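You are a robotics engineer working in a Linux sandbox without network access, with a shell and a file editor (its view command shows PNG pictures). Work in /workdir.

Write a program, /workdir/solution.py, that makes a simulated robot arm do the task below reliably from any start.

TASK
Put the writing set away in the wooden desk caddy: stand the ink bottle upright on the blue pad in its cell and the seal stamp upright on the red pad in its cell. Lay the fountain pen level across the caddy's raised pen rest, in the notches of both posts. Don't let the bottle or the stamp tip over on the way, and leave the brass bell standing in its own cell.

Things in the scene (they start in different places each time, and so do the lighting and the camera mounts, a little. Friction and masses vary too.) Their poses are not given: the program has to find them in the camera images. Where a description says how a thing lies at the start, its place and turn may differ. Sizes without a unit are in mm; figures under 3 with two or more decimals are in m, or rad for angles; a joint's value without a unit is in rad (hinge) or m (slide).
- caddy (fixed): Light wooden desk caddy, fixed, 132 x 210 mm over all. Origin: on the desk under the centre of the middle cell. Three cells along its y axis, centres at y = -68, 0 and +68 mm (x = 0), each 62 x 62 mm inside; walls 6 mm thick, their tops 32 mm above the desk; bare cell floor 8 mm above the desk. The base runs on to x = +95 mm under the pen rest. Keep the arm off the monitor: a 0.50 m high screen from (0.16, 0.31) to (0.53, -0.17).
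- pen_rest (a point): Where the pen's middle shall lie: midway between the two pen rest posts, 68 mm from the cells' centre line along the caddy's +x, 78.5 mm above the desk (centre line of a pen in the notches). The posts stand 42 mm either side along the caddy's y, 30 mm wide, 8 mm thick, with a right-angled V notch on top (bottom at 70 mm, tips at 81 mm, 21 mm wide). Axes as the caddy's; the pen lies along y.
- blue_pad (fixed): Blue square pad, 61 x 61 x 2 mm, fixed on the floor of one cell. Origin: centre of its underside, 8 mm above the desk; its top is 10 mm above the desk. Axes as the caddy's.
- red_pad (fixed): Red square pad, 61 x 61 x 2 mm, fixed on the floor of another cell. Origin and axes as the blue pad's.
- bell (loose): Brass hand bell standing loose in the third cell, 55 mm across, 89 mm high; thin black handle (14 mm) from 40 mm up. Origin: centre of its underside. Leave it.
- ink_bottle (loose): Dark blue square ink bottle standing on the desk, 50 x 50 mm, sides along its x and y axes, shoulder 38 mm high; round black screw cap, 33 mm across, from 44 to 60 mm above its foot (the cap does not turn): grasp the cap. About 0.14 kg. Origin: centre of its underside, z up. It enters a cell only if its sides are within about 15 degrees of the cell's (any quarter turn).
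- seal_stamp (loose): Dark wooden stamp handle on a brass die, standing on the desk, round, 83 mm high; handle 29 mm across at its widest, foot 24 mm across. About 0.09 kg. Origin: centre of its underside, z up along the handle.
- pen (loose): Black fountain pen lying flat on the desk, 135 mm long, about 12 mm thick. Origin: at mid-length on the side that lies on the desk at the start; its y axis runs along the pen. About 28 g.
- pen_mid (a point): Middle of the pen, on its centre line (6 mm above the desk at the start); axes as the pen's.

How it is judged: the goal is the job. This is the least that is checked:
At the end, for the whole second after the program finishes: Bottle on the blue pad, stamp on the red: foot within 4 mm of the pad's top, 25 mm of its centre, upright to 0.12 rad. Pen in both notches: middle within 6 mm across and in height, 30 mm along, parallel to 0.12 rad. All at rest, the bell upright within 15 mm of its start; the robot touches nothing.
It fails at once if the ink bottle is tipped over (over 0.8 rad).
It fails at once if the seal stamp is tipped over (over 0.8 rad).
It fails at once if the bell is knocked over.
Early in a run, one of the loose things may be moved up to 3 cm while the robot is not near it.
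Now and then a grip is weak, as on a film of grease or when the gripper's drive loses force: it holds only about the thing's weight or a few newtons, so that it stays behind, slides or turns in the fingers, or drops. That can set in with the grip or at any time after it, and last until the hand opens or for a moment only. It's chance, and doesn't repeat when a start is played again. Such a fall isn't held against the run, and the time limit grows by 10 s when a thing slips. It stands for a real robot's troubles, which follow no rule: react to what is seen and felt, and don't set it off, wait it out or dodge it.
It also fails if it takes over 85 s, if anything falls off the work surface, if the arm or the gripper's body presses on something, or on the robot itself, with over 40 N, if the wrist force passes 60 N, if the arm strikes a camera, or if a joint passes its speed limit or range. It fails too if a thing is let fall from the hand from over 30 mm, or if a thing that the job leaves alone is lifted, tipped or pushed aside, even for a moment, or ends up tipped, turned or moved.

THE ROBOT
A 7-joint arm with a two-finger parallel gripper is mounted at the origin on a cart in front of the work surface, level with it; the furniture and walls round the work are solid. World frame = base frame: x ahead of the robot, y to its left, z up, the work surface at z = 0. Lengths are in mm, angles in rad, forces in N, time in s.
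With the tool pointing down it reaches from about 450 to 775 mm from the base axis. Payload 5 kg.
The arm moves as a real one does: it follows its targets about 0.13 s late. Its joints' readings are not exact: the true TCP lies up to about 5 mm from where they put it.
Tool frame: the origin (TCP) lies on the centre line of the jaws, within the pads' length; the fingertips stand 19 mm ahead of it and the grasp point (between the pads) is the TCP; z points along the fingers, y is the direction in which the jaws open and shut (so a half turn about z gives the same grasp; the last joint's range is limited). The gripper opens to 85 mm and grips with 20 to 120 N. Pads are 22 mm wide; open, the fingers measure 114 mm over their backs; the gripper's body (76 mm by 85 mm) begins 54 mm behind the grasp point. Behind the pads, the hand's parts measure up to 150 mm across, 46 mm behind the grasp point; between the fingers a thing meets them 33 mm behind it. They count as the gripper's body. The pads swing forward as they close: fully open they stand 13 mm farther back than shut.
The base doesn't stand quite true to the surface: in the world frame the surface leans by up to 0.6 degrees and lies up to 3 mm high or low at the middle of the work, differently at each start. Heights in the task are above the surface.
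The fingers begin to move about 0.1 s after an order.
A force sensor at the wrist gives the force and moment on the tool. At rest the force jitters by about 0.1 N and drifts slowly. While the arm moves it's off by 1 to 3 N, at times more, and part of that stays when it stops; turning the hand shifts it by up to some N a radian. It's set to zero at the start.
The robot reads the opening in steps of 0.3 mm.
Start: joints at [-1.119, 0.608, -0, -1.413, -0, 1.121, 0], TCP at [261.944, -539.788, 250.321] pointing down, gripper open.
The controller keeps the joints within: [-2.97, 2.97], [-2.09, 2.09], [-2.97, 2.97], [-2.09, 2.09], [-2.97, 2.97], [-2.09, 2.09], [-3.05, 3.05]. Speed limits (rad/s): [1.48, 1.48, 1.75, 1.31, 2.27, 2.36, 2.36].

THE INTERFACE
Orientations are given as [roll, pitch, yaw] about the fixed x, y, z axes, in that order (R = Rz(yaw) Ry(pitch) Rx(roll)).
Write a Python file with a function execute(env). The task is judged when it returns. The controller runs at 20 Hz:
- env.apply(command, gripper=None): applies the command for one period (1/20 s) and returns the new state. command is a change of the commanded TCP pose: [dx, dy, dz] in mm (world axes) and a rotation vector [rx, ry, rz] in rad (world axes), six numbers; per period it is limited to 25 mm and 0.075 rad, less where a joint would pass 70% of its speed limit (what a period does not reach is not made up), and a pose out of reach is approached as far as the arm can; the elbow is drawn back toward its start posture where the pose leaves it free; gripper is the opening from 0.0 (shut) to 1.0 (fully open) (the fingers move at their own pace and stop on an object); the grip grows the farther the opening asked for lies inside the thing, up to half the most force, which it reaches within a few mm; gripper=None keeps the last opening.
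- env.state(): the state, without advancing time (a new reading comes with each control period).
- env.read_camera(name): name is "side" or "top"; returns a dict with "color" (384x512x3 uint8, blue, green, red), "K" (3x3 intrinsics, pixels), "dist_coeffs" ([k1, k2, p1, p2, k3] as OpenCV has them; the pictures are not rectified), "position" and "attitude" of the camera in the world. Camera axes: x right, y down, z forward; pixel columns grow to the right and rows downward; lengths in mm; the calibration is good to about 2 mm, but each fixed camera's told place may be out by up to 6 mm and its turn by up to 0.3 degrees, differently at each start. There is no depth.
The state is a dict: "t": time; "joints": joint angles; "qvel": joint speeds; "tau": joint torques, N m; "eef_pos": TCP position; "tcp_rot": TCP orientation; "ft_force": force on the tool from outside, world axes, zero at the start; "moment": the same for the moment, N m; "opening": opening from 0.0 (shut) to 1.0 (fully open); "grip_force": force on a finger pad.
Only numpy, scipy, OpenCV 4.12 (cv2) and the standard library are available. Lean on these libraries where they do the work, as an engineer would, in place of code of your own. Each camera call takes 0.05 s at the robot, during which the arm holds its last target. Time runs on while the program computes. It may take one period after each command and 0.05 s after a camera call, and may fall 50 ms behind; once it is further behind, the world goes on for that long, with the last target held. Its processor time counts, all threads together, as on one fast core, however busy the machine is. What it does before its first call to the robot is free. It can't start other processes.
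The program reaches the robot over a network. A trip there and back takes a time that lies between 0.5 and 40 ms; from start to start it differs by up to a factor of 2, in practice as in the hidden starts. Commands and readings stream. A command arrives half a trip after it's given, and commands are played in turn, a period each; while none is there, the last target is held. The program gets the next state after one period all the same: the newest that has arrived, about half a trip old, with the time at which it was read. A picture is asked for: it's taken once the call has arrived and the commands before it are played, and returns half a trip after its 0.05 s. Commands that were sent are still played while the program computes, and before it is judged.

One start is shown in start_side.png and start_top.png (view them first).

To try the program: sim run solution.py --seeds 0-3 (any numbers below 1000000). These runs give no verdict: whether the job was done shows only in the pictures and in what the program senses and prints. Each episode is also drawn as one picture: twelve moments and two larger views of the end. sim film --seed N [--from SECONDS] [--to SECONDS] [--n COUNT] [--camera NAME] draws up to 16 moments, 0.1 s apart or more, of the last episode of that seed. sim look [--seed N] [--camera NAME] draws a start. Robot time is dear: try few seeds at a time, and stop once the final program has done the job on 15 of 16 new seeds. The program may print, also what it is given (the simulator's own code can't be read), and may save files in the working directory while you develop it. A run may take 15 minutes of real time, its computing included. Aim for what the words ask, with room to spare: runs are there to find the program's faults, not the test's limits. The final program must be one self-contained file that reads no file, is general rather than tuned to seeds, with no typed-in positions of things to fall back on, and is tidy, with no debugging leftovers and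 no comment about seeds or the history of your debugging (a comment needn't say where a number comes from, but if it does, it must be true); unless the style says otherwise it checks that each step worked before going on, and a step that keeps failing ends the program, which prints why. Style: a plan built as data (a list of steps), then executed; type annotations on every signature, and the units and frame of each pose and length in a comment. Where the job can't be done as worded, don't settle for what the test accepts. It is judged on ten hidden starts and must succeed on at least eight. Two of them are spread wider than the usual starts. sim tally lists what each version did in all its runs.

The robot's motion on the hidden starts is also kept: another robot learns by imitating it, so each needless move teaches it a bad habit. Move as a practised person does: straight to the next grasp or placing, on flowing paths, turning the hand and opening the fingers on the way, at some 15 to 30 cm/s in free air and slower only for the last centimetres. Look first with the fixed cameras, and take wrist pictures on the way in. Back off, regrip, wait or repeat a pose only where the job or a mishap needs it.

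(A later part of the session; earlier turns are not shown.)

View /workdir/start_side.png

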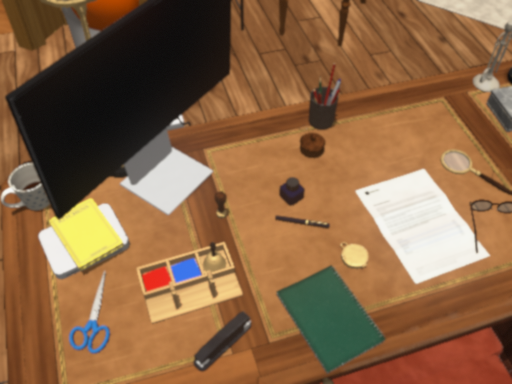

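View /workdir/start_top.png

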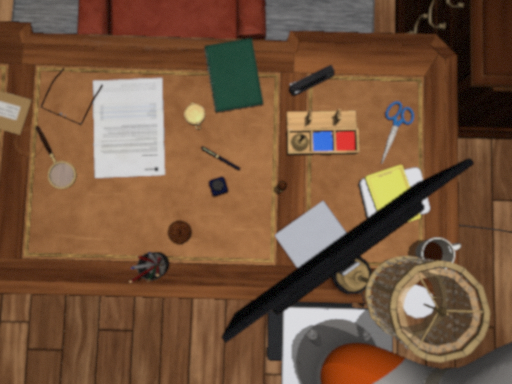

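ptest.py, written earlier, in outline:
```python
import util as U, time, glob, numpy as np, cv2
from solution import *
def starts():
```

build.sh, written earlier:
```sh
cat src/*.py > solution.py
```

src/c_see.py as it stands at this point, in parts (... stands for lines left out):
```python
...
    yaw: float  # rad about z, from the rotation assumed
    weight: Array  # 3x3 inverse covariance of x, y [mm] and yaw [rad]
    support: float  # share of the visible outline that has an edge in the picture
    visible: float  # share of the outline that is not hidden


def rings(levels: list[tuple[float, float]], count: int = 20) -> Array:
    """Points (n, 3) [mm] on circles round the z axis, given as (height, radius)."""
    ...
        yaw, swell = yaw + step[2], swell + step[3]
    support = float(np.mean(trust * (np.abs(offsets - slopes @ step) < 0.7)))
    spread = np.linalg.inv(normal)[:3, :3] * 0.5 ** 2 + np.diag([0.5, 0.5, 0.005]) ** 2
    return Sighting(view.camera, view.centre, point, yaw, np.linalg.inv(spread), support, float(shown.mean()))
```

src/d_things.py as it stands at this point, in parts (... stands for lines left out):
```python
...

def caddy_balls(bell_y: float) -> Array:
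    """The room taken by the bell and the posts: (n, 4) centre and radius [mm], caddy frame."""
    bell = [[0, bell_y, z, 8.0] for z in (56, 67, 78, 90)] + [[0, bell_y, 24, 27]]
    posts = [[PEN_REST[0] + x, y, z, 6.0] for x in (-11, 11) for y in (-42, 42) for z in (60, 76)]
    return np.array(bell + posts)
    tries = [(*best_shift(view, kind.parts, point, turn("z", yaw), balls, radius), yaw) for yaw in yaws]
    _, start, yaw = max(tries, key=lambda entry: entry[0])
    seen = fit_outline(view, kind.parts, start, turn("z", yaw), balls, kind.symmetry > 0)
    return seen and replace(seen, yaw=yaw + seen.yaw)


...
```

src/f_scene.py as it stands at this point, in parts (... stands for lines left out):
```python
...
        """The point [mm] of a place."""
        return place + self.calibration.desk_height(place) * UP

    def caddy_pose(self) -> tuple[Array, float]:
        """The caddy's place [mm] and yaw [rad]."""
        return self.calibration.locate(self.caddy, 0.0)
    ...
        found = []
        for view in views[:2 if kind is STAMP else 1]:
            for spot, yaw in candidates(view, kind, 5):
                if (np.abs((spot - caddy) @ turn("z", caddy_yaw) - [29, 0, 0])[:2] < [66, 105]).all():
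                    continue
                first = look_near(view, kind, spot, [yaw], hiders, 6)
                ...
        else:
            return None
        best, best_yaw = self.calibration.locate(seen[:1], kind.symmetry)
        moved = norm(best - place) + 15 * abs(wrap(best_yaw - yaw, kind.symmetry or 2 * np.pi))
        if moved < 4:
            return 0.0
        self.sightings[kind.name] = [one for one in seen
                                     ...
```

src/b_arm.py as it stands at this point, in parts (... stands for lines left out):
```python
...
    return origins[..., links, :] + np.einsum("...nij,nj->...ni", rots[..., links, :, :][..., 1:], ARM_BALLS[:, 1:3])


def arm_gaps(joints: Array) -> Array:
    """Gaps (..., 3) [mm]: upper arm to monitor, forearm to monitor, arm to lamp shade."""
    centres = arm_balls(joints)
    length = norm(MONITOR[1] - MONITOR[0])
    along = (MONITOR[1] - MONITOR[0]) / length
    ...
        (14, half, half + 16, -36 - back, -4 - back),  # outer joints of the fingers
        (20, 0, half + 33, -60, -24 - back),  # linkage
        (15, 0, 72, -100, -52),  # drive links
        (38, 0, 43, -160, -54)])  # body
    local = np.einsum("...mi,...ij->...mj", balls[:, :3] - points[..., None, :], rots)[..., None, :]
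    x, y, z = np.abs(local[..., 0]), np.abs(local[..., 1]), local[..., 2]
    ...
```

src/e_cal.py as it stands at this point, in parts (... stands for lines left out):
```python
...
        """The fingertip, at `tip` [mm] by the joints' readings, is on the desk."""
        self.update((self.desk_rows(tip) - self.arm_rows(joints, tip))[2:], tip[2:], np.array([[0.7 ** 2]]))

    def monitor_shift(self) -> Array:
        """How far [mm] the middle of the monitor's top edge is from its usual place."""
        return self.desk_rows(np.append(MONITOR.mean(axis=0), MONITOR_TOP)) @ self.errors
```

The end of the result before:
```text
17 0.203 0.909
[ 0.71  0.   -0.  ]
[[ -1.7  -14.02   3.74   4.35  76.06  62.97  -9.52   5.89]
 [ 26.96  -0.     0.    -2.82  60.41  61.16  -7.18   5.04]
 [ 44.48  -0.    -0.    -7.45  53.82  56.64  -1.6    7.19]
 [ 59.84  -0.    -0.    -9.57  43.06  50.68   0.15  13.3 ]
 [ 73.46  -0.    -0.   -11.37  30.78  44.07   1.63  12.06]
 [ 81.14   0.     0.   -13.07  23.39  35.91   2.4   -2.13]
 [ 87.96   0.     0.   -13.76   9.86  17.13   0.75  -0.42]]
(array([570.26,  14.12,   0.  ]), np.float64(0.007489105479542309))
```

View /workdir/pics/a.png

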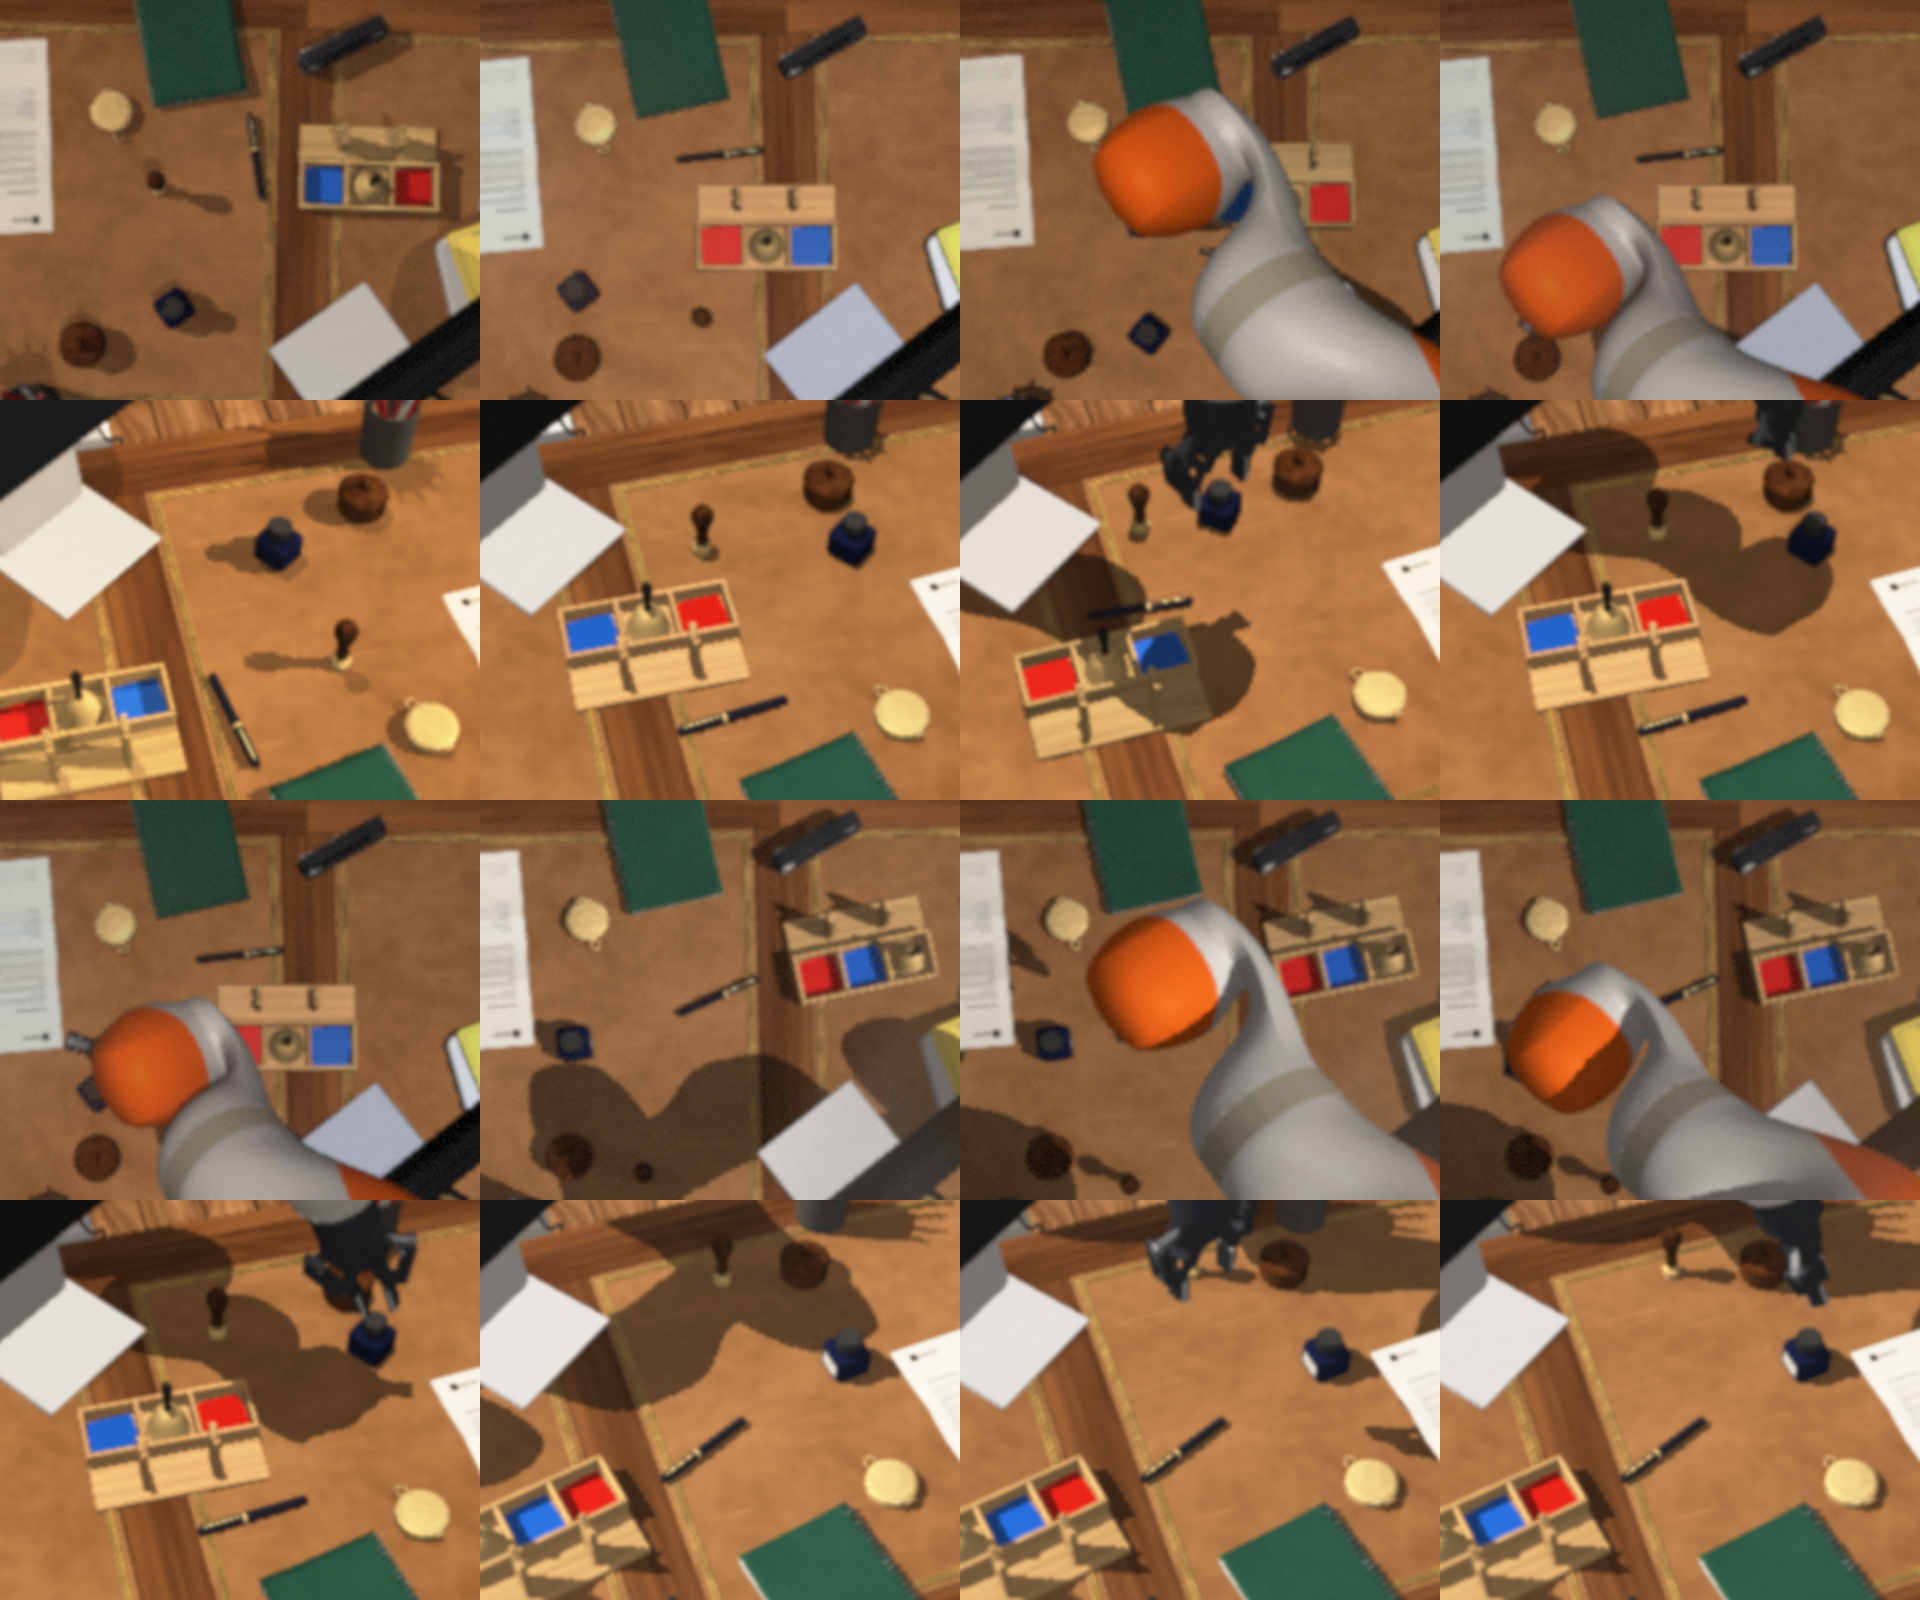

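```bash
cd /workdir; rm ex/d00.pkl; python3 - <<'E'
s=open('src/c_see.py').read()
s=s.replace("""    visible: float  # share of the outline that is not hidden
""","""    visible: float  # share of the outline that is not hidden
    bluer: float  # how much bluer it is inside than round about (log ratio); a shadow is not
""")
s=s.replace("""    return Sighting(view.camera, view.centre, point, yaw, np.linalg.inv(spread), support, float(shown.mean()))""",
"""    inner, outer = np.log(view.colours(pixels + np.array([-1.7, 3.5])[:, None, None] * normals) + 5) @ [1, 0, -1]
    return Sighting(view.camera, view.centre, point, yaw, np.linalg.inv(spread), support, float(shown.mean()),
                    float(np.mean(inner - outer)))""")
open('src/c_see.py','w').write(s)
s=open('src/d_things.py').read()
s=s.replace("[[0, bell_y, 24, 27]]","[[0, bell_y, 26, 21]]")
s=s.replace("    return seen and replace(seen, yaw=yaw + seen.yaw)","""    if seen is None or (kind is not STAMP and seen.bluer < 0.06):
        return None
    return replace(seen, yaw=yaw + seen.yaw)""")
open('src/d_things.py','w').write(s)
s=open('src/f_scene.py').read()
s=s.replace("< [66, 105]","< [76, 115]")
s=s.replace("""        moved = norm(best - place) + 15 * abs(wrap(best_yaw - yaw, kind.symmetry or 2 * np.pi))
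""","""        shift = (best - place) @ turn("z", yaw) * [1, 0.4 if kind is PEN else 1, 1]  # a pen's ends show poorly
        moved = norm(shift) + 15 * abs(wrap(best_yaw - yaw, kind.symmetry or 2 * np.pi))
""")
open('src/f_scene.py','w').write(s)
s=open('src/b_arm.py').read()
s=s.replace('''def arm_gaps(joints: Array) -> Array:
    """Gaps (..., 3) [mm]: upper arm to monitor, forearm to monitor, arm to lamp shade."""
    centres = arm_balls(joints)''','''def arm_gaps(joints: Array, shift: Array) -> Array:
    """Gaps (..., 3) [mm]: upper arm to monitor, forearm to monitor, arm to lamp shade, with the
    monitor and the lamp `shift` [mm] from their usual places."""
    centres = arm_balls(joints) - shift''')
s=s.replace("""        (38, 0, 43, -160, -54)])  # body""","""        (38, 0, 43, -160, -54),  # body
        (75, 0, 75, -360, -160)])  # wrist""")
open('src/b_arm.py','w').write(s)
E
cat > src/g_plan.py <<'E'
# ------------------------------------------------------------------------------------------------
# Planning
# ------------------------------------------------------------------------------------------------
FREE_SPEED, COLUMN_SPEED, TURN_SPEED = 270.0, 140.0, 1.1  # mm/s in free air, mm/s up and down, rad/s
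JOINT_SPEEDS = 0.56 * np.array([1.48, 1.48, 1.75, 1.31, 2.27, 2.36, 2.36])  # rad/s that a route may ask for
# TCP points [mm] that take the arm from its start over the lamp and the monitor.
OVER_THE_LAMP = np.array([[262.0, -425, 480], [335, -275, 625], [415, -90, 660], [430, 110, 615], [460, 230, 480]])
ARCHES = np.array([15.0, 55.0, 110.0, 220.0])  # mm by which a route may rise above what it must clear
LOOK_RISE = 60.0  # mm above the clear height from which the side camera sees under the hand
DWELL = 0.9  # s that the arm stands at either end of a transfer


@dataclass(frozen=True)
class Handling:
    """How a thing is handled; lengths in mm, speeds in mm/s."""
    grip_height: float  # of the gripped spot above the thing's origin
    width: float  # there
    opening: float  # of the jaws on the way in
    radius: float  # that it sweeps about the gripped spot
    creep: float  # last stretch of putting it down, which is taken slowly
    creep_speed: float
    drop: float  # most that it is let down by when the arm would otherwise meet the monitor


HANDLING = {BOTTLE.name: Handling(52.0, 33.0, 52.0, 35.0, 27.0, 30.0, 18.0),
            STAMP.name: Handling(68.5, 29.0, 48.0, 16.0, 12.0, 28.0, 5.0),
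            PEN.name: Handling(PEN_RADIUS, 12.0, 28.0, 95.0, 12.0, 22.0, 7.0)}


@dataclass
class Routes:
    """A batch of n routes of the TCP: straight legs between k nodes, while the hand turns about one axis."""
    nodes: Array  # (n, k, 3) mm
    progress: Array  # (n, k) share of the turn done at each node
    rot: Array  # (n, 3, 3) at the start
    spin: Array  # (n, 3) whole turn, as a rotation vector [rad]
    speeds: Array  # (k - 1,) mm/s

    def rots(self, progress: Array) -> Array:
        """The hand's rotations (n, 3, 3) at `progress` (n,)."""
        return Rotation.from_rotvec(self.spin * progress[:, None]).as_matrix() @ self.rot


@dataclass
class Trial:
    """What a batch of routes does to the arm."""
    joints: Array  # (n, 7) rad, at the end
    seconds: Array  # (n, k - 1) per leg
    way_gap: Array  # (n,) mm between arm and monitor on the way, less a margin
    end_gap: Array  # (n,) mm at the end
    cost: Array  # (n,) of everything but those two gaps


def travel(start: Array, start_rot: Array, goal: Array, goal_rot: Array, balls: Array, hang: float,
           radius: float, arch: Array, creep: tuple[float, float], rise: float = 0.0) -> Routes:
    """Routes from TCP poses (n) to TCP poses (n): up, across in an `arch` (n,) [mm], and straight down.
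    Whatever hangs `hang` [mm] below the TCP, within `radius` [mm] of it, clears the `balls`.  `creep` is the
    length [mm] and speed [mm/s] of the last leg; the way down starts `rise` [mm] higher than it must."""
    via = OVER_THE_LAMP if start[0, 1] < OVER_THE_LAMP[0, 1] else np.zeros((0, 3))
    first = np.broadcast_to(via[-1], start.shape) if len(via) else start
    shares = np.linspace(0, 1, 17)
    line = first[:, None] + shares[:, None] * (goal - first)[:, None]
    near = norm(line[:, :, None, :2] - balls[:, :2]) < radius + balls[:, 3] + 12
    clear = np.where(near, balls[:, 2] + balls[:, 3], 0).max(axis=2) + hang + 14
    spin = Rotation.from_matrix(goal_rot @ start_rot.swapaxes(1, 2)).as_rotvec()
    arch = arch * np.minimum((norm((goal - first)[:, :2]) + 150 * norm(spin)) / 150, 1)
    leave = np.maximum(clear[:, :5].max(axis=1), first[:, 2])
    arrive = np.maximum(clear[:, 12:].max(axis=1), goal[:, 2] + creep[0]) + rise
    heights = [leave, np.maximum(clear[:, 4:11].max(axis=1), 0.75 * leave + 0.25 * arrive) + arch,
               np.maximum(clear[:, 6:13].max(axis=1), 0.25 * leave + 0.75 * arrive) + arch,
               arrive, goal[:, 2] + creep[0], goal[:, 2]]
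    across = [np.column_stack([line[:, i, :2], z]) for i, z in zip((0, 4, 12, 16, 16, 16), heights)]
    nodes = np.stack([start] + [np.broadcast_to(point, start.shape) for point in via[:-1]] + across, axis=1)
    speeds = np.array([FREE_SPEED if len(via) else COLUMN_SPEED] + [FREE_SPEED] * (nodes.shape[1] - 4)
                      + [COLUMN_SPEED, creep[1]])
    turning = (norm(np.diff(nodes[..., :3 if len(via) else 2], axis=1)) + 1e-6) * (speeds == FREE_SPEED)
    progress = np.cumsum(np.pad(turning, ((0, 0), (1, 0))), axis=1) / turning.sum(axis=1, keepdims=True)
    return Routes(nodes, progress, start_rot, spin, speeds)


def risk(gap: Array, scale: float) -> Array:
    """Cost of a `gap` [mm]; it grows e-fold with each `scale` mm less, and linearly once it is a collision."""
    excess = 2 - gap / scale
    return 2 * np.exp(np.minimum(excess, 3.5)) * (1 + np.maximum(excess - 3.5, 0))


def posture_cost(joints: Array, lamp_gap: Array) -> Array:
    """Cost of postures (..., 7) near a singularity, a joint's limit or the lamp (`lamp_gap` [mm])."""
    return (40 * np.maximum(0.3 - joints[..., 5], 0) + 200 * np.maximum(joints[..., 3] + 0.55, 0)
            + 300 * np.maximum(np.abs(joints) - [2.8, 2.0, 2.8, 2.03, 2.8, 2.04, 2.85], 0).sum(axis=-1)
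            + 0.05 * np.maximum(10 - lamp_gap, 0) + 2 * np.maximum(-42 - lamp_gap, 0))


def try_out(routes: Routes, joints: Array, shift: Array, balls: Array, opening: float) -> Trial:
    """Play routes on the model of the controller, from `joints` (n, 7), the jaws `opening` mm open."""
    legs, turns = np.diff(routes.nodes, axis=1), np.diff(routes.progress, axis=1)
    angles = turns * norm(routes.spin)[:, None]
    seconds = np.maximum(norm(legs) / routes.speeds, angles / TURN_SPEED)
    tall = balls[balls[:, 2] + balls[:, 3] > 45]
    postures, margins, hand = [], [], np.full(len(joints), np.inf)
    for leg in range(legs.shape[1]):
        count = int(max(norm(legs[:, leg]).max() / 60, angles[:, leg].max() / 0.3)) + 1
        for share in np.arange(1, count + 1) / count:
            progress = routes.progress[:, leg] + share * turns[:, leg]
            points, rots, before = routes.nodes[:, leg] + share * legs[:, leg], routes.rots(progress), joints
            joints = follow(follow(joints, points, rots, seconds[:, leg] / count), points, rots, 0.0)
            seconds[:, leg] = np.maximum(seconds[:, leg], count * (np.abs(joints - before) / JOINT_SPEEDS).max(axis=1))
            postures.append(joints)
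            margins.append(7 * np.minimum(5 * np.minimum(progress, 1 - progress), 1) - 99 * (progress > 0.999)
                           - 99 * (progress < 0.001))
            if points[:, 2].min() < 220 and leg:
                hand = np.minimum(hand, hand_gap(points, rots, opening, tall) - np.maximum(margins[-1], 0))
    postures.append(follow(follow(joints, points, rots, DWELL), points, rots, 0.0))
    gaps = arm_gaps(np.array(postures), shift)
    monitor = gaps[..., :2].min(axis=-1)
    cost = posture_cost(np.array(postures), gaps[..., 2]).max(axis=0) + risk(hand, 3.5) + 0.6 * seconds.sum(axis=1)
    return Trial(postures[-1], seconds, (monitor[:-1] - margins).min(axis=0), monitor[-2:].min(axis=0), cost)


def fingertip_drop(rot: Array, opening: Array | float) -> Array:
    """How far [mm] the lowest fingertip corner is below the TCP, the jaws `opening` mm open."""
    down = -rot[..., 2, :]
    return (11 * np.abs(down[..., 0]) + (opening / 2 + 7) * np.abs(down[..., 1])
            + (19 - pad_setback(opening)) * down[..., 2])


def held_at(rot: Array, width: float, depth: Array | float, bias: float) -> Array:
    """The gripped spot in the tool frame (..., 3) [mm], if the fingertips reach `depth` [mm] below it.
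    In a leaning hand it lies up to `bias` [mm] toward the pads' lower edge."""
    down = -rot[..., 2, :]
    x = bias * np.clip(down[..., 0] / 0.3, -1, 1)
    return np.stack([x, 0 * x, (fingertip_drop(rot, width) - depth - x * down[..., 0]) / down[..., 2]], axis=-1)


@dataclass
class Menu:
    """Ways to move a thing: g grasps, each with i ways to pick it up and j ways to put it down.
    The arrays broadcast to the shapes given; spots are where the gripped spot is, in mm."""
    pick_spot: Array  # (g, i, 3)
    pick_rot: Array  # (g, i, 3, 3)
    held: Array  # (g, i, 3) the gripped spot in the tool frame
    pick_cost: Array  # (g, i)
    put_spot: Array  # (g, j, 3)
    put_rot: Array  # (g, j, 3, 3)
    put_cost: Array  # (g, j)
    opening: Array  # (g,) mm on the way in
    stows: bool = True  # False: the thing is only fetched nearer


@dataclass
class Transfer:
    """The way chosen to move a thing; lengths in mm, world axes."""
    kind: Kind
    stows: bool
    pick_offset: Array  # of the gripped spot from the thing's origin
    pick_rot: Array
    held: Array  # the gripped spot in the tool frame
    put_offset: Array  # of the gripped spot, when put down, from the thing's home
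    put_rot: Array
    opening: float
    arches: tuple[float, float]  # on the way in and while carrying
    gaps: tuple[float, float, float]  # foreseen between arm and monitor: on the way, at picking up, at putting down
    cost: float


def grid(*axes: Any) -> list[Array]:
    """All combinations of the values given, as one flat array per argument."""
    return [axis.ravel() for axis in np.meshgrid(*axes, indexing="ij")]


def angles_rot(yaw: Array | float, roll: Array | float, pitch: Array | float) -> Array:
    """`hand_rot` for angles [rad] that broadcast against each other."""
    return hand_rot(np.stack(np.broadcast_arrays(yaw, roll, pitch), axis=-1))


def bottle_menu(scene: Scene) -> Menu:
    """The cap is gripped from any side, with any lean; the bottle goes in by any quarter turn."""
    (place, yaw), (home, home_yaw), handling = scene.pose(BOTTLE), scene.home(BOTTLE), HANDLING[BOTTLE.name]
    sides, pitch = (axis[:, None] for axis in grid(np.arange(32) * np.pi / 16, np.arange(0.05, 0.6, 0.07)))
    pick_rot = angles_rot(yaw + sides, 0, pitch)
    return Menu(scene.lifted(place) + handling.grip_height * UP, pick_rot, held_at(pick_rot, handling.width, 8, 4),
                3 * pitch ** 2, scene.lifted(home) + handling.grip_height * UP,
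                angles_rot(home_yaw + sides + np.arange(4) * np.pi / 2, 0, pitch), np.zeros(1),
                np.array([handling.opening]))


def stamp_menu(scene: Scene) -> Menu:
    """The knob is gripped from any side, deep if there is room; the stamp may stand a little off the pad's middle."""
    place, (home, home_yaw), handling = scene.pose(STAMP)[0], scene.home(STAMP), HANDLING[STAMP.name]
    pitch, depth = (axis[:, None] for axis in grid(np.arange(0.04, 0.6, 0.075), [9.0, 17.0]))
    sides = np.arange(24) * np.pi / 12
    put_sides, aside = grid(sides, [0.0, 9.0])
    pick_rot = angles_rot(sides, 0, pitch)
    return Menu(scene.lifted(place) + handling.grip_height * UP, pick_rot, held_at(pick_rot, handling.width, depth, 4),
                3 * pitch ** 2 + 0.1 * (17 - depth),
                scene.lifted(home) + handling.grip_height * UP + np.outer(aside, turn("z", home_yaw) @ [-0.5, 1, 0]),
                angles_rot(put_sides, 0, pitch), 0.15 * aside, np.array([handling.opening]))


def pen_menu(scene: Scene) -> Menu:
    """The pen is gripped square, between the posts' places; the hand may lean along it and roll about it."""
    (place, yaw), (home, home_yaw), handling = scene.pose(PEN), scene.home(PEN), HANDLING[PEN.name]
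    pitch, along = (axis[:, None] for axis in grid(np.arange(-0.56, 0.6, 0.08), [-19.0, 0.0, 19.0]))
    roll = np.arange(-0.28, 0.3, 0.07)
    put_roll, flip = grid(np.arange(-0.48, 0.5, 0.08), [0.0, np.pi])
    pick_rot = angles_rot(yaw + np.pi / 2, roll, pitch)
    return Menu(scene.lifted(place) + PEN_RADIUS * UP + along[..., None] * turn("z", yaw)[:, 1], pick_rot,
                held_at(pick_rot, handling.width, PEN_RADIUS - 0.6, 7),
                3 * pitch ** 2 + 120 * np.abs(roll) ** 3 + 0.03 * np.abs(along),
                scene.lifted(home) + PEN_RADIUS * UP + along[..., None] * turn("z", home_yaw + flip)[..., 1],
                angles_rot(home_yaw + flip + np.pi / 2, put_roll, pitch), 3 * put_roll ** 2,
                np.array([handling.opening]))


def fetch_menu(scene: Scene) -> Menu:
    """A pen that lies too far out is first taken by an end and laid nearer.  The jaws may meet it askew
    and turn it, and the hand may lean so far that the arm passes round the monitor's end."""
    (place, yaw), handling = scene.pose(PEN), HANDLING[PEN.name]
    leans = np.array([0.1, 0.25, 0.4, 0.55, 0.75, 0.85, 0.95, 1.05])
    askew, roll, pitch, along = grid([0, -0.4, 0.4, -0.8, 0.8], np.arange(-0.26, 0.3, 0.13), np.r_[leans, -leans],
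                                     [-48.0, 48.0])
    spot = scene.lifted(place) + PEN_RADIUS * UP + np.outer(along, turn("z", yaw)[:, 1])
    rot = angles_rot(yaw + np.pi / 2 + askew, roll, pitch)
    held = held_at(rot, handling.width, PEN_RADIUS - 0.6, 7)
    cost = 3 * askew ** 2 + 120 * np.abs(roll) ** 3 + 20 * np.abs(askew * roll) + 2 * pitch ** 2
    balls = scene.balls(PEN)
    best = np.argsort(cost + pose_cost(scene, spot, rot, held, 55.0, balls, 0.0))[:30]
    swing, reach, bearing = grid([-0.4, 0.0, 0.4], [590.0, 630.0], [0.45, 0.6, 0.75])
    middle = np.column_stack([reach * np.cos(bearing), reach * np.sin(bearing), np.full(len(reach), spot[0, 2])])
    lie = turn("z", yaw + askew[best, None] + swing)[..., 1]
    pen = middle[:, None] + np.linspace(-65, 65, 6)[:, None] * lie[:, :, None]
    room = (norm(pen[..., None, :] - balls[:, :3]) - balls[:, 3]).min(axis=(-1, -2))
    return Menu(spot[best, None], rot[best, None], held[best, None], cost[best, None],
                middle + along[best, None, None] * lie, turn("z", swing) @ rot[best, None],
                risk(room - 25, 8.0) + 0.01 * norm(middle - place), 30 + 32 * np.abs(askew[best]), stows=False)


def pose_cost(scene: Scene, spots: Array, rots: Array, held: Array, opening: float, balls: Array, slack: float) -> Array:
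    """Cost of standing with the spot `held` [mm, tool frame] at `spots` [mm], the hand at `rots`;
    `slack` [mm] is added to the gap to the monitor."""
    points = spots - np.einsum("...ij,...j->...i", rots, held)
    flat_points, flat_rots = points.reshape(-1, 3), np.broadcast_to(rots, points.shape + (3,)).reshape(-1, 3, 3)
    joints = settled_joints(flat_points, flat_rots)
    joints[:, 6] = 0.0
    gaps = arm_gaps(joints, scene.monitor_shift())
    balls = balls[norm(balls[:, :2] - flat_points[:, :2].mean(axis=0)) < 330]
    cost = (risk(gaps[:, :2].min(axis=1) + slack, 5.0) + posture_cost(joints, gaps[:, 2])
            + risk(hand_gap(flat_points, flat_rots, opening, np.vstack([CLUTTER, balls])), 3.5))
    return cost.reshape(points.shape[:-1])


def reach_routes(scene: Scene, start: Array, start_rot: Array, goal: Array, goal_rot: Array, opening: float,
                 arch: Array, look: bool) -> Routes:
    """Routes of the empty hand to grasps; with `look` they come down from where the camera sees under it."""
    return travel(start, start_rot, goal, goal_rot, scene.balls(), 24.0, opening / 2 + 12, arch, (5.0, 22.0),
                  LOOK_RISE * look)


def carry_routes(scene: Scene, kind: Kind, start: Array, start_rot: Array, goal: Array, goal_rot: Array,
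                 held: Array, arch: Array) -> Routes:
    """Routes of the hand with a thing whose gripped spot is at `held` (n, 3) [mm, tool frame]."""
    handling = HANDLING[kind.name]
    hang = handling.grip_height - np.einsum("nj,nj->n", start_rot[:, 2], held).min()
    return travel(start, start_rot, goal, goal_rot, scene.balls(kind), hang, handling.radius, arch,
                  (handling.creep, handling.creep_speed))


def choose(scene: Scene, kind: Kind, menu: Menu, point: Array, rot: Array, joints: Array, look: bool) -> Transfer:
    """The best way on a menu for the arm that stands at TCP pose (`point` [mm], `rot`) with `joints`.
    The ways are ranked by their end poses, and the best ones are played on the controller's model."""
    handling, balls, shift = HANDLING[kind.name], scene.balls(kind), scene.monitor_shift()
    opening, slack = menu.opening.max(), 0.3 * handling.drop * menu.stows
    picks = menu.pick_cost + pose_cost(scene, menu.pick_spot, menu.pick_rot, menu.held, opening, balls, 0.0)
    puts = menu.put_cost + pose_cost(scene, menu.put_spot, menu.put_rot, menu.held.mean(axis=1, keepdims=True),
                                     handling.width + 12, balls, slack)
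    swing = np.arccos(np.abs(np.einsum("gia,gja->gij", menu.pick_rot[..., 1], menu.put_rot[..., 1])).clip(0, 1))
    totals = picks[:, :, None] + puts[:, None] + 0.5 * swing
    rank = totals + 0.4 * np.argsort(np.argsort(totals.reshape(len(totals), -1))).reshape(totals.shape)
    g, i, j = (np.tile(index, 2) for index in np.unravel_index(np.argsort(rank, axis=None)[:36], rank.shape))
    half_turn = turn("z", np.repeat([0.0, np.pi], len(g) // 2))

    def chosen(values: Array, shape: tuple[int, ...], tail: tuple[int, ...], column: Array) -> Array:
        return np.broadcast_to(values, shape + tail)[g, column]

    held = np.einsum("nij,nj->ni", half_turn, chosen(menu.held, picks.shape, (3,), i))
    pick_spot, put_spot = chosen(menu.pick_spot, picks.shape, (3,), i), chosen(menu.put_spot, puts.shape, (3,), j)
    pick_rot = chosen(menu.pick_rot, picks.shape, (3, 3), i) @ half_turn
    put_rot = chosen(menu.put_rot, puts.shape, (3, 3), j) @ half_turn
    pick, put = (spot - np.einsum("nij,nj->ni", at, held) for spot, at in ((pick_spot, pick_rot), (put_spot, put_rot)))

    each, arch = grid(np.arange(len(g)), ARCHES)
    start, start_rot, joints = (np.repeat(value[None], len(each), axis=0) for value in (point, rot, joints))
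    inward = try_out(reach_routes(scene, start, start_rot, pick[each], pick_rot[each], opening, arch, look),
                     joints, shift, balls, opening)
    inward_cost = inward.cost + risk(inward.way_gap, 3.0) + risk(inward.end_gap, 4.0)
    way_in = np.arange(len(g)) * len(ARCHES) + inward_cost.reshape(len(g), -1).argmin(axis=1)
    carry = try_out(carry_routes(scene, kind, pick[each], pick_rot[each], put[each], put_rot[each], held[each], arch),
                    inward.joints[way_in[each]], shift, balls, handling.width + 12)
    cost = (chosen(menu.pick_cost, picks.shape, (), i) + chosen(menu.put_cost, puts.shape, (), j)
            + inward_cost[way_in])[each]
    cost = cost + carry.cost + risk(carry.way_gap, 3.0) + risk(carry.end_gap + slack, 4.0) + 0.01 * arch
    best = cost.argmin()
    n = each[best]
    gaps = (min(inward.way_gap[way_in[n]], carry.way_gap[best]), inward.end_gap[way_in[n]], carry.end_gap[best])
    return Transfer(kind, menu.stows, pick_spot[n] - scene.lifted(scene.pose(kind)[0]), pick_rot[n], held[n],
                    put_spot[n] - scene.lifted(scene.home(kind)[0]), put_rot[n],
                    float(np.broadcast_to(menu.opening, len(picks))[g[n]]), (arch[way_in[n]], arch[best]), gaps,
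                    float(cost[best]))


MENUS = {BOTTLE.name: bottle_menu, STAMP.name: stamp_menu, PEN.name: pen_menu}


E
python3 - <<'E'
s=open('/workdir/src/f_scene.py').read()
s=s.replace('''    def caddy_pose(self)''','''    def monitor_shift(self) -> Array:
        """How far [mm] the monitor's top edge is from its usual place."""
        return self.calibration.monitor_shift()

    def caddy_pose(self)''')
open('/workdir/src/f_scene.py','w').write(s)
E
sh build.sh; cat > plantest.py <<'E'
from ptest import *
import sys
def lean(R): return '%3.0f/%.2f'%(np.degrees(np.arctan2(-R[1,2],-R[0,2])),np.arccos(-R[2,2]))
def desc(T): return '%s cost %5.1f gaps %3.0f %3.0f %3.0f pick %s put %s turn %4.1f arch %3d %3d'%(T.kind.name[:3] if T.stows else 'FET',T.cost,*T.gaps,lean(T.pick_rot),lean(T.put_rot),Rotation.from_matrix(T.put_rot@T.pick_rot.T).as_rotvec()[2],*T.arches)
def plan_all(sc,tag):
    q=U.Q0.copy();p=np.array([261.9,-539.8,250.3]);R=angles_rot(-1.119,0,0)
    for K in KINDS:
        t=time.process_time(); T=choose(sc,K,MENUS[K.name](sc),p,R,q,K is BOTTLE); t=time.process_time()-t
        print(tag,desc(T),'t %.2f'%t,end='')
        if K is PEN and T.cost>12:
            t=time.process_time(); F=choose(sc,K,fetch_menu(sc),p,R,q,False); print('  |',desc(F),'t %.2f'%(time.process_time()-t),end='')
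        print()
        sc.stowed[K.name]=sc.home(K); R=T.put_rot; p=sc.lifted(sc.home(K)[0])+T.put_offset-R@T.held; q=settled_joints(p[None],R[None])[0]
if __name__=='__main__':
  for k,d in enumerate(starts()):
    sc=Scene([View.of(c,d[c]) for c in ('top','side')])
    print(k,[round(s.bluer,2) for K in (BOTTLE,PEN) for s in sc.sightings[K.name]],sc.pose(PEN)[0][:2].round())
    plan_all(sc,'  ')
E
OMP_NUM_THREADS=1 python3 plantest.py
```

```text
0 [1.09, 0.74, 0.51, 0.7] [554. 371.]
   ink cost  39.0 gaps  26  22  -1 pick  74/0.54 put 121/0.54 turn  0.8 arch 110 110 t 0.21
   sea cost  16.2 gaps  10  12   2 pick 135/0.41 put 105/0.41 turn -0.5 arch 110  15 t 0.16
   pen cost  18.9 gaps   7  13   5 pick -173/0.26 put 155/0.43 turn -2.5 arch  15 220 t 0.18  | FET cost   7.9 gaps  12  14  16 pick -150/0.16 put -173/0.16 turn -0.4 arch  15  15 t 0.16
1 [0.94, 0.78, 0.53, 0.66] [615. 263.]
   ink cost  11.2 gaps  17  18   9 pick 118/0.33 put  67/0.33 turn -0.9 arch  55  15 t 0.20
   sea cost   6.6 gaps  18  14  21 pick 180/0.49 put 105/0.49 turn -1.3 arch  55  15 t 0.17
   pen cost  13.2 gaps  18   4  22 pick -180/0.37 put  94/0.25 turn -0.3 arch  15  15 t 0.18  | FET cost   9.0 gaps  16   9  17 pick -160/0.28 put -160/0.28 turn  0.0 arch  15  15 t 0.18
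2 [0.8, 0.69, 0.54, 0.62] [598. 261.]
   ink cost   8.8 gaps  20  32   9 pick -171/0.33 put 113/0.33 turn -1.3 arch 220  15 t 0.20
   sea cost   4.2 gaps  20  29  20 pick 120/0.34 put 120/0.34 turn  0.0 arch  15  15 t 0.16
   pen cost  14.7 gaps  11   6  10 pick 177/0.21 put 153/0.36 turn -2.2 arch  15  15 t 0.16  | FET cost   7.7 gaps  12  13  18 pick -171/0.16 put -171/0.16 turn  0.0 arch  15  15 t 0.16
3 [0.88, 0.72, 0.48, 0.68] [565. 327.]
   ink cost  16.8 gaps  10  11  12 pick  95/0.40 put 125/0.40 turn  0.5 arch 110  15 t 0.19
   sea cost   7.4 gaps  24  21   7 pick -150/0.41 put 135/0.41 turn -1.3 arch  15  15 t 0.15
   pen cost  65.6 gaps  12   8   1 pick -149/0.37 put 154/0.40 turn -2.6 arch 220 220 t 0.16  | FET cost   7.1 gaps  16   8  20 pick -153/0.16 put -176/0.16 turn -0.4 arch  55  15 t 0.15
4 [0.83, 0.48, 0.59, 0.51] [605. 367.]
   ink cost  28.7 gaps  23  17   1 pick 153/0.26 put  78/0.26 turn -1.3 arch 220  15 t 0.20
   sea cost  26.3 gaps  18  31  21 pick 135/0.41 put 135/0.41 turn  0.0 arch  15  15 t 0.16
   pen cost  76.8 gaps   9  -5   0 pick -129/0.25 put 141/0.40 turn -2.2 arch  55 220 t 0.16  | FET cost   6.3 gaps  13   7  16 pick -172/0.28 put 165/0.28 turn -0.4 arch  15  15 t 0.17
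5 [0.74, 0.59, 0.58, 0.74] [510. 220.]
   ink cost  14.0 gaps  24  11   6 pick 144/0.47 put 128/0.47 turn -0.3 arch  15  15 t 0.21
   sea cost  10.0 gaps  17  21   5 pick 120/0.49 put 120/0.49 turn  0.0 arch  15  15 t 0.18
   pen cost   9.7 gaps  12  19  10 pick 113/0.21 put 157/0.36 turn -1.0 arch  55  15 t 0.17
6 [0.49, 0.57, 0.44, 0.68] [658. 232.]
   ink cost  12.3 gaps  13  28   4 pick -119/0.33 put 131/0.33 turn -1.9 arch 220  55 t 0.20
   sea cost   7.3 gaps  12  20  12 pick 135/0.49 put 135/0.49 turn  0.0 arch 110  15 t 0.18
   pen cost  24.3 gaps   8   1   6 pick -162/0.32 put 153/0.29 turn -0.7 arch  15  15 t 0.17  | FET cost  14.9 gaps   9   5  12 pick -153/0.28 put -176/0.28 turn -0.4 arch  15  55 t 0.17
7 [0.95, 0.59, 0.57, 0.31] [554. 363.]
   ink cost  79.4 gaps  15  11  17 pick  32/0.33 put 150/0.33 turn  2.0 arch 110  15 t 0.20
   sea cost   3.5 gaps  27  26  13 pick 180/0.34 put 135/0.34 turn -0.8 arch  15  15 t 0.15
   pen cost  41.5 gaps  37  -2   1 pick -176/0.21 put 164/0.50 turn -2.2 arch 220 220 t 0.17  | FET cost   5.0 gaps  13  15  19 pick -158/0.25 put 179/0.25 turn -0.4 arch  15  15 t 0.17
8 [0.93, 0.37, 0.61, 0.48] [609. 352.]
   ink cost   9.1 gaps  24  23  18 pick 104/0.40 put  96/0.40 turn -0.1 arch  15  15 t 0.20
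   sea cost   2.5 gaps  23  26  25 pick 105/0.27 put  90/0.27 turn -0.3 arch  15  15 t 0.15
   pen cost  13.3 gaps  13   7   7 pick -158/0.41 put 128/0.43 turn -1.8 arch  15 110 t 0.18  | FET cost   6.4 gaps  15   9  18 pick -176/0.28 put 161/0.28 turn -0.4 arch  15  15 t 0.17
9 [1.16, 0.58, 0.56, 0.48] [533. 375.]
   ink cost 171.8 gaps  -0  -5 -10 pick 140/0.40 put 108/0.40 turn -0.6 arch 220  15 t 0.19
   sea cost  11.7 gaps  14  25   8 pick 150/0.41 put 120/0.41 turn -0.5 arch  55  15 t 0.16
   pen cost  15.4 gaps  13  19   6 pick 180/0.32 put 152/0.34 turn -1.9 arch  55 220 t 0.16  | FET cost   5.5 gaps  10  19  20 pick 168/0.16 put 145/0.16 turn -0.4 arch  15  15 t 0.15
10 [0.57, 0.43, 0.37, 0.4] [567. 312.]
   ink cost  10.9 gaps  13  13  11 pick 109/0.19 put  80/0.19 turn -0.5 arch  15  15 t 0.20
   sea cost   5.0 gaps  23  31  19 pick 135/0.27 put 120/0.27 turn -0.3 arch  15  15 t 0.16
   pen cost  10.4 gaps  14  10   5 pick -169/0.21 put 154/0.36 turn -2.4 arch  55  15 t 0.17
11 [0.92, 0.5, 0.51, 0.4] [504. 292.]
   ink cost  19.7 gaps   9   9   8 pick  91/0.40 put 122/0.40 turn  0.5 arch 110  15 t 0.20
   sea cost   5.5 gaps  22  22  10 pick 120/0.41 put 105/0.41 turn -0.3 arch  15  15 t 0.16
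   pen cost   6.7 gaps  20  17  11 pick 137/0.21 put 151/0.36 turn -1.5 arch  15  15 t 0.16
12 [0.85, 0.66, 0.56, 0.64] [576. 400.]
   ink cost  21.6 gaps  24   8  11 pick  81/0.26 put  47/0.26 turn -0.6 arch 110  15 t 0.20
   sea cost   3.9 gaps  30  28  31 pick  90/0.19 put 120/0.19 turn  0.5 arch  15  15 t 0.16
   pen cost  17.9 gaps  27   1  13 pick -159/0.37 put 144/0.40 turn -1.1 arch  15  15 t 0.17  | FET cost  23.0 gaps  11   4   7 pick -134/0.28 put -157/0.28 turn -0.4 arch  15  15 t 0.18
13 [0.51, 0.7, 0.4, 0.72] [503. 436.]
   ink cost   9.8 gaps  18  26   8 pick -180/0.47 put 139/0.47 turn -0.7 arch 220  15 t 0.22
   sea cost   3.5 gaps  16  23  15 pick 105/0.34 put 135/0.34 turn  0.5 arch  15  15 t 0.16
   pen cost  15.5 gaps  24   5   6 pick 166/0.22 put 173/0.41 turn -2.4 arch  15 110 t 0.17  | FET cost   4.4 gaps  20  18  23 pick -178/0.16 put 159/0.16 turn -0.4 arch  15  15 t 0.16
14 [0.95, 0.79, 0.56, 0.68] [666. 263.]
   ink cost  10.9 gaps  26  13  10 pick 116/0.26 put  76/0.26 turn -0.7 arch  55  15 t 0.23
   sea cost   4.8 gaps  20  28  23 pick  90/0.41 put 105/0.41 turn  0.3 arch  15  15 t 0.16
   pen cost 272.6 gaps   7 -13  11 pick -164/0.28 put -160/0.08 turn -3.0 arch 220  15 t 0.19  | FET cost  79.5 gaps   5  -3   9 pick -151/0.47 put -174/0.47 turn -0.4 arch 220  15 t 0.18
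15 [0.49, 0.65, 0.47, 0.72] [575. 427.]
   ink cost  10.1 gaps  16  16  15 pick 140/0.26 put  88/0.26 turn -0.9 arch 110  15 t 0.22
   sea cost   6.9 gaps  17  16  12 pick 120/0.49 put 105/0.49 turn -0.3 arch  15  15 t 0.17
   pen cost 184.8 gaps   4 -12   6 pick -109/0.37 put 150/0.53 turn  2.4 arch  15  15 t 0.19  | FET cost  39.6 gaps  15  -0  12 pick -137/0.47 put -160/0.47 turn -0.4 arch 110  15 t 0.17
16 [0.99, 0.66, 0.54, 0.67] [525. 376.]
   ink cost  13.3 gaps  18  14   9 pick 127/0.47 put 119/0.47 turn -0.1 arch  55  15 t 0.22
   sea cost   3.1 gaps  21  27  22 pick 105/0.41 put 135/0.41 turn  0.5 arch  15  15 t 0.17
   pen cost   5.8 gaps  21  17  12 pick -150/0.26 put 152/0.29 turn -1.1 arch  15  15 t 0.18
17 [0.84, 0.76, 0.55, 0.36] [601. 244.]
   ink cost  12.6 gaps  19  22   3 pick -148/0.33 put 124/0.33 turn -1.5 arch 220  55 t 0.21
   sea cost   7.8 gaps  14  17  14 pick  90/0.49 put 135/0.49 turn  0.8 arch  55  15 t 0.16
   pen cost  20.5 gaps  12   7   9 pick 162/0.37 put 134/0.29 turn -0.2 arch  55  15 t 0.16  | FET cost   9.6 gaps  14   9  21 pick -158/0.28 put -135/0.28 turn  0.4 arch  15  15 t 0.18
18 [0.62, 0.67, 0.41, 0.67] [487. 360.]
   ink cost  19.5 gaps   9   7  14 pick  65/0.19 put 179/0.19 turn  2.0 arch 110  15 t 0.21
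   sea cost   3.3 gaps  31  23  26 pick -165/0.27 put 135/0.27 turn -1.0 arch  15  15 t 0.17
   pen cost   4.6 gaps  28  15  13 pick -172/0.08 put 161/0.25 turn -1.7 arch  15  15 t 0.18
19 [0.86, 0.44, 0.58, 0.44] [609. 253.]
   ink cost  10.6 gaps  19  26   9 pick -170/0.33 put 115/0.33 turn -1.3 arch 220  15 t 0.22
   sea cost  11.4 gaps  15  16   7 pick 120/0.41 put 105/0.41 turn -0.3 arch  55  15 t 0.18
   pen cost  84.7 gaps  17   4   6 pick -170/0.29 put 167/0.18 turn -2.7 arch 220  55 t 0.18  | FET cost  14.2 gaps  16   9  12 pick 175/0.28 put 175/0.28 turn  0.0 arch  15  15 t 0.17
20 [0.97, 0.78, 0.52, 0.66] [654. 220.]
   ink cost  16.1 gaps  11  23   4 pick  91/0.40 put 146/0.40 turn  1.0 arch 110 110 t 0.20
   sea cost  10.5 gaps  12  27   4 pick -165/0.41 put 105/0.41 turn -1.6 arch  15 110 t 0.17
   pen cost  80.3 gaps  10   1  -6 pick 178/0.33 put 140/0.51 turn -1.7 arch  15 220 t 0.18  | FET cost  15.0 gaps  10   7  18 pick 171/0.28 put 171/0.28 turn  0.0 arch  15  15 t 0.18
21 [0.58, 0.65, 0.61, 0.76] [547. 234.]
   ink cost  34.5 gaps  12  15  -5 pick -167/0.40 put 123/0.40 turn -1.2 arch 220  15 t 0.21
   sea cost  32.0 gaps   7  14   5 pick  90/0.34 put 120/0.34 turn  0.5 arch  55 110 t 0.17
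   pen cost  10.2 gaps  18  15  10 pick 154/0.28 put 153/0.40 turn -0.4 arch  15  15 t 0.19
22 [0.55, 0.62, 0.39, 0.54] [523. 346.]
   ink cost  15.1 gaps  10  11  20 pick  89/0.40 put 108/0.40 turn  0.3 arch 110  15 t 0.23
   sea cost   2.3 gaps  20  18  24 pick  75/0.27 put 105/0.27 turn  0.5 arch  15  15 t 0.17
   pen cost   6.1 gaps  25  15  19 pick 180/0.22 put 141/0.11 turn -0.2 arch  15  15 t 0.19
```

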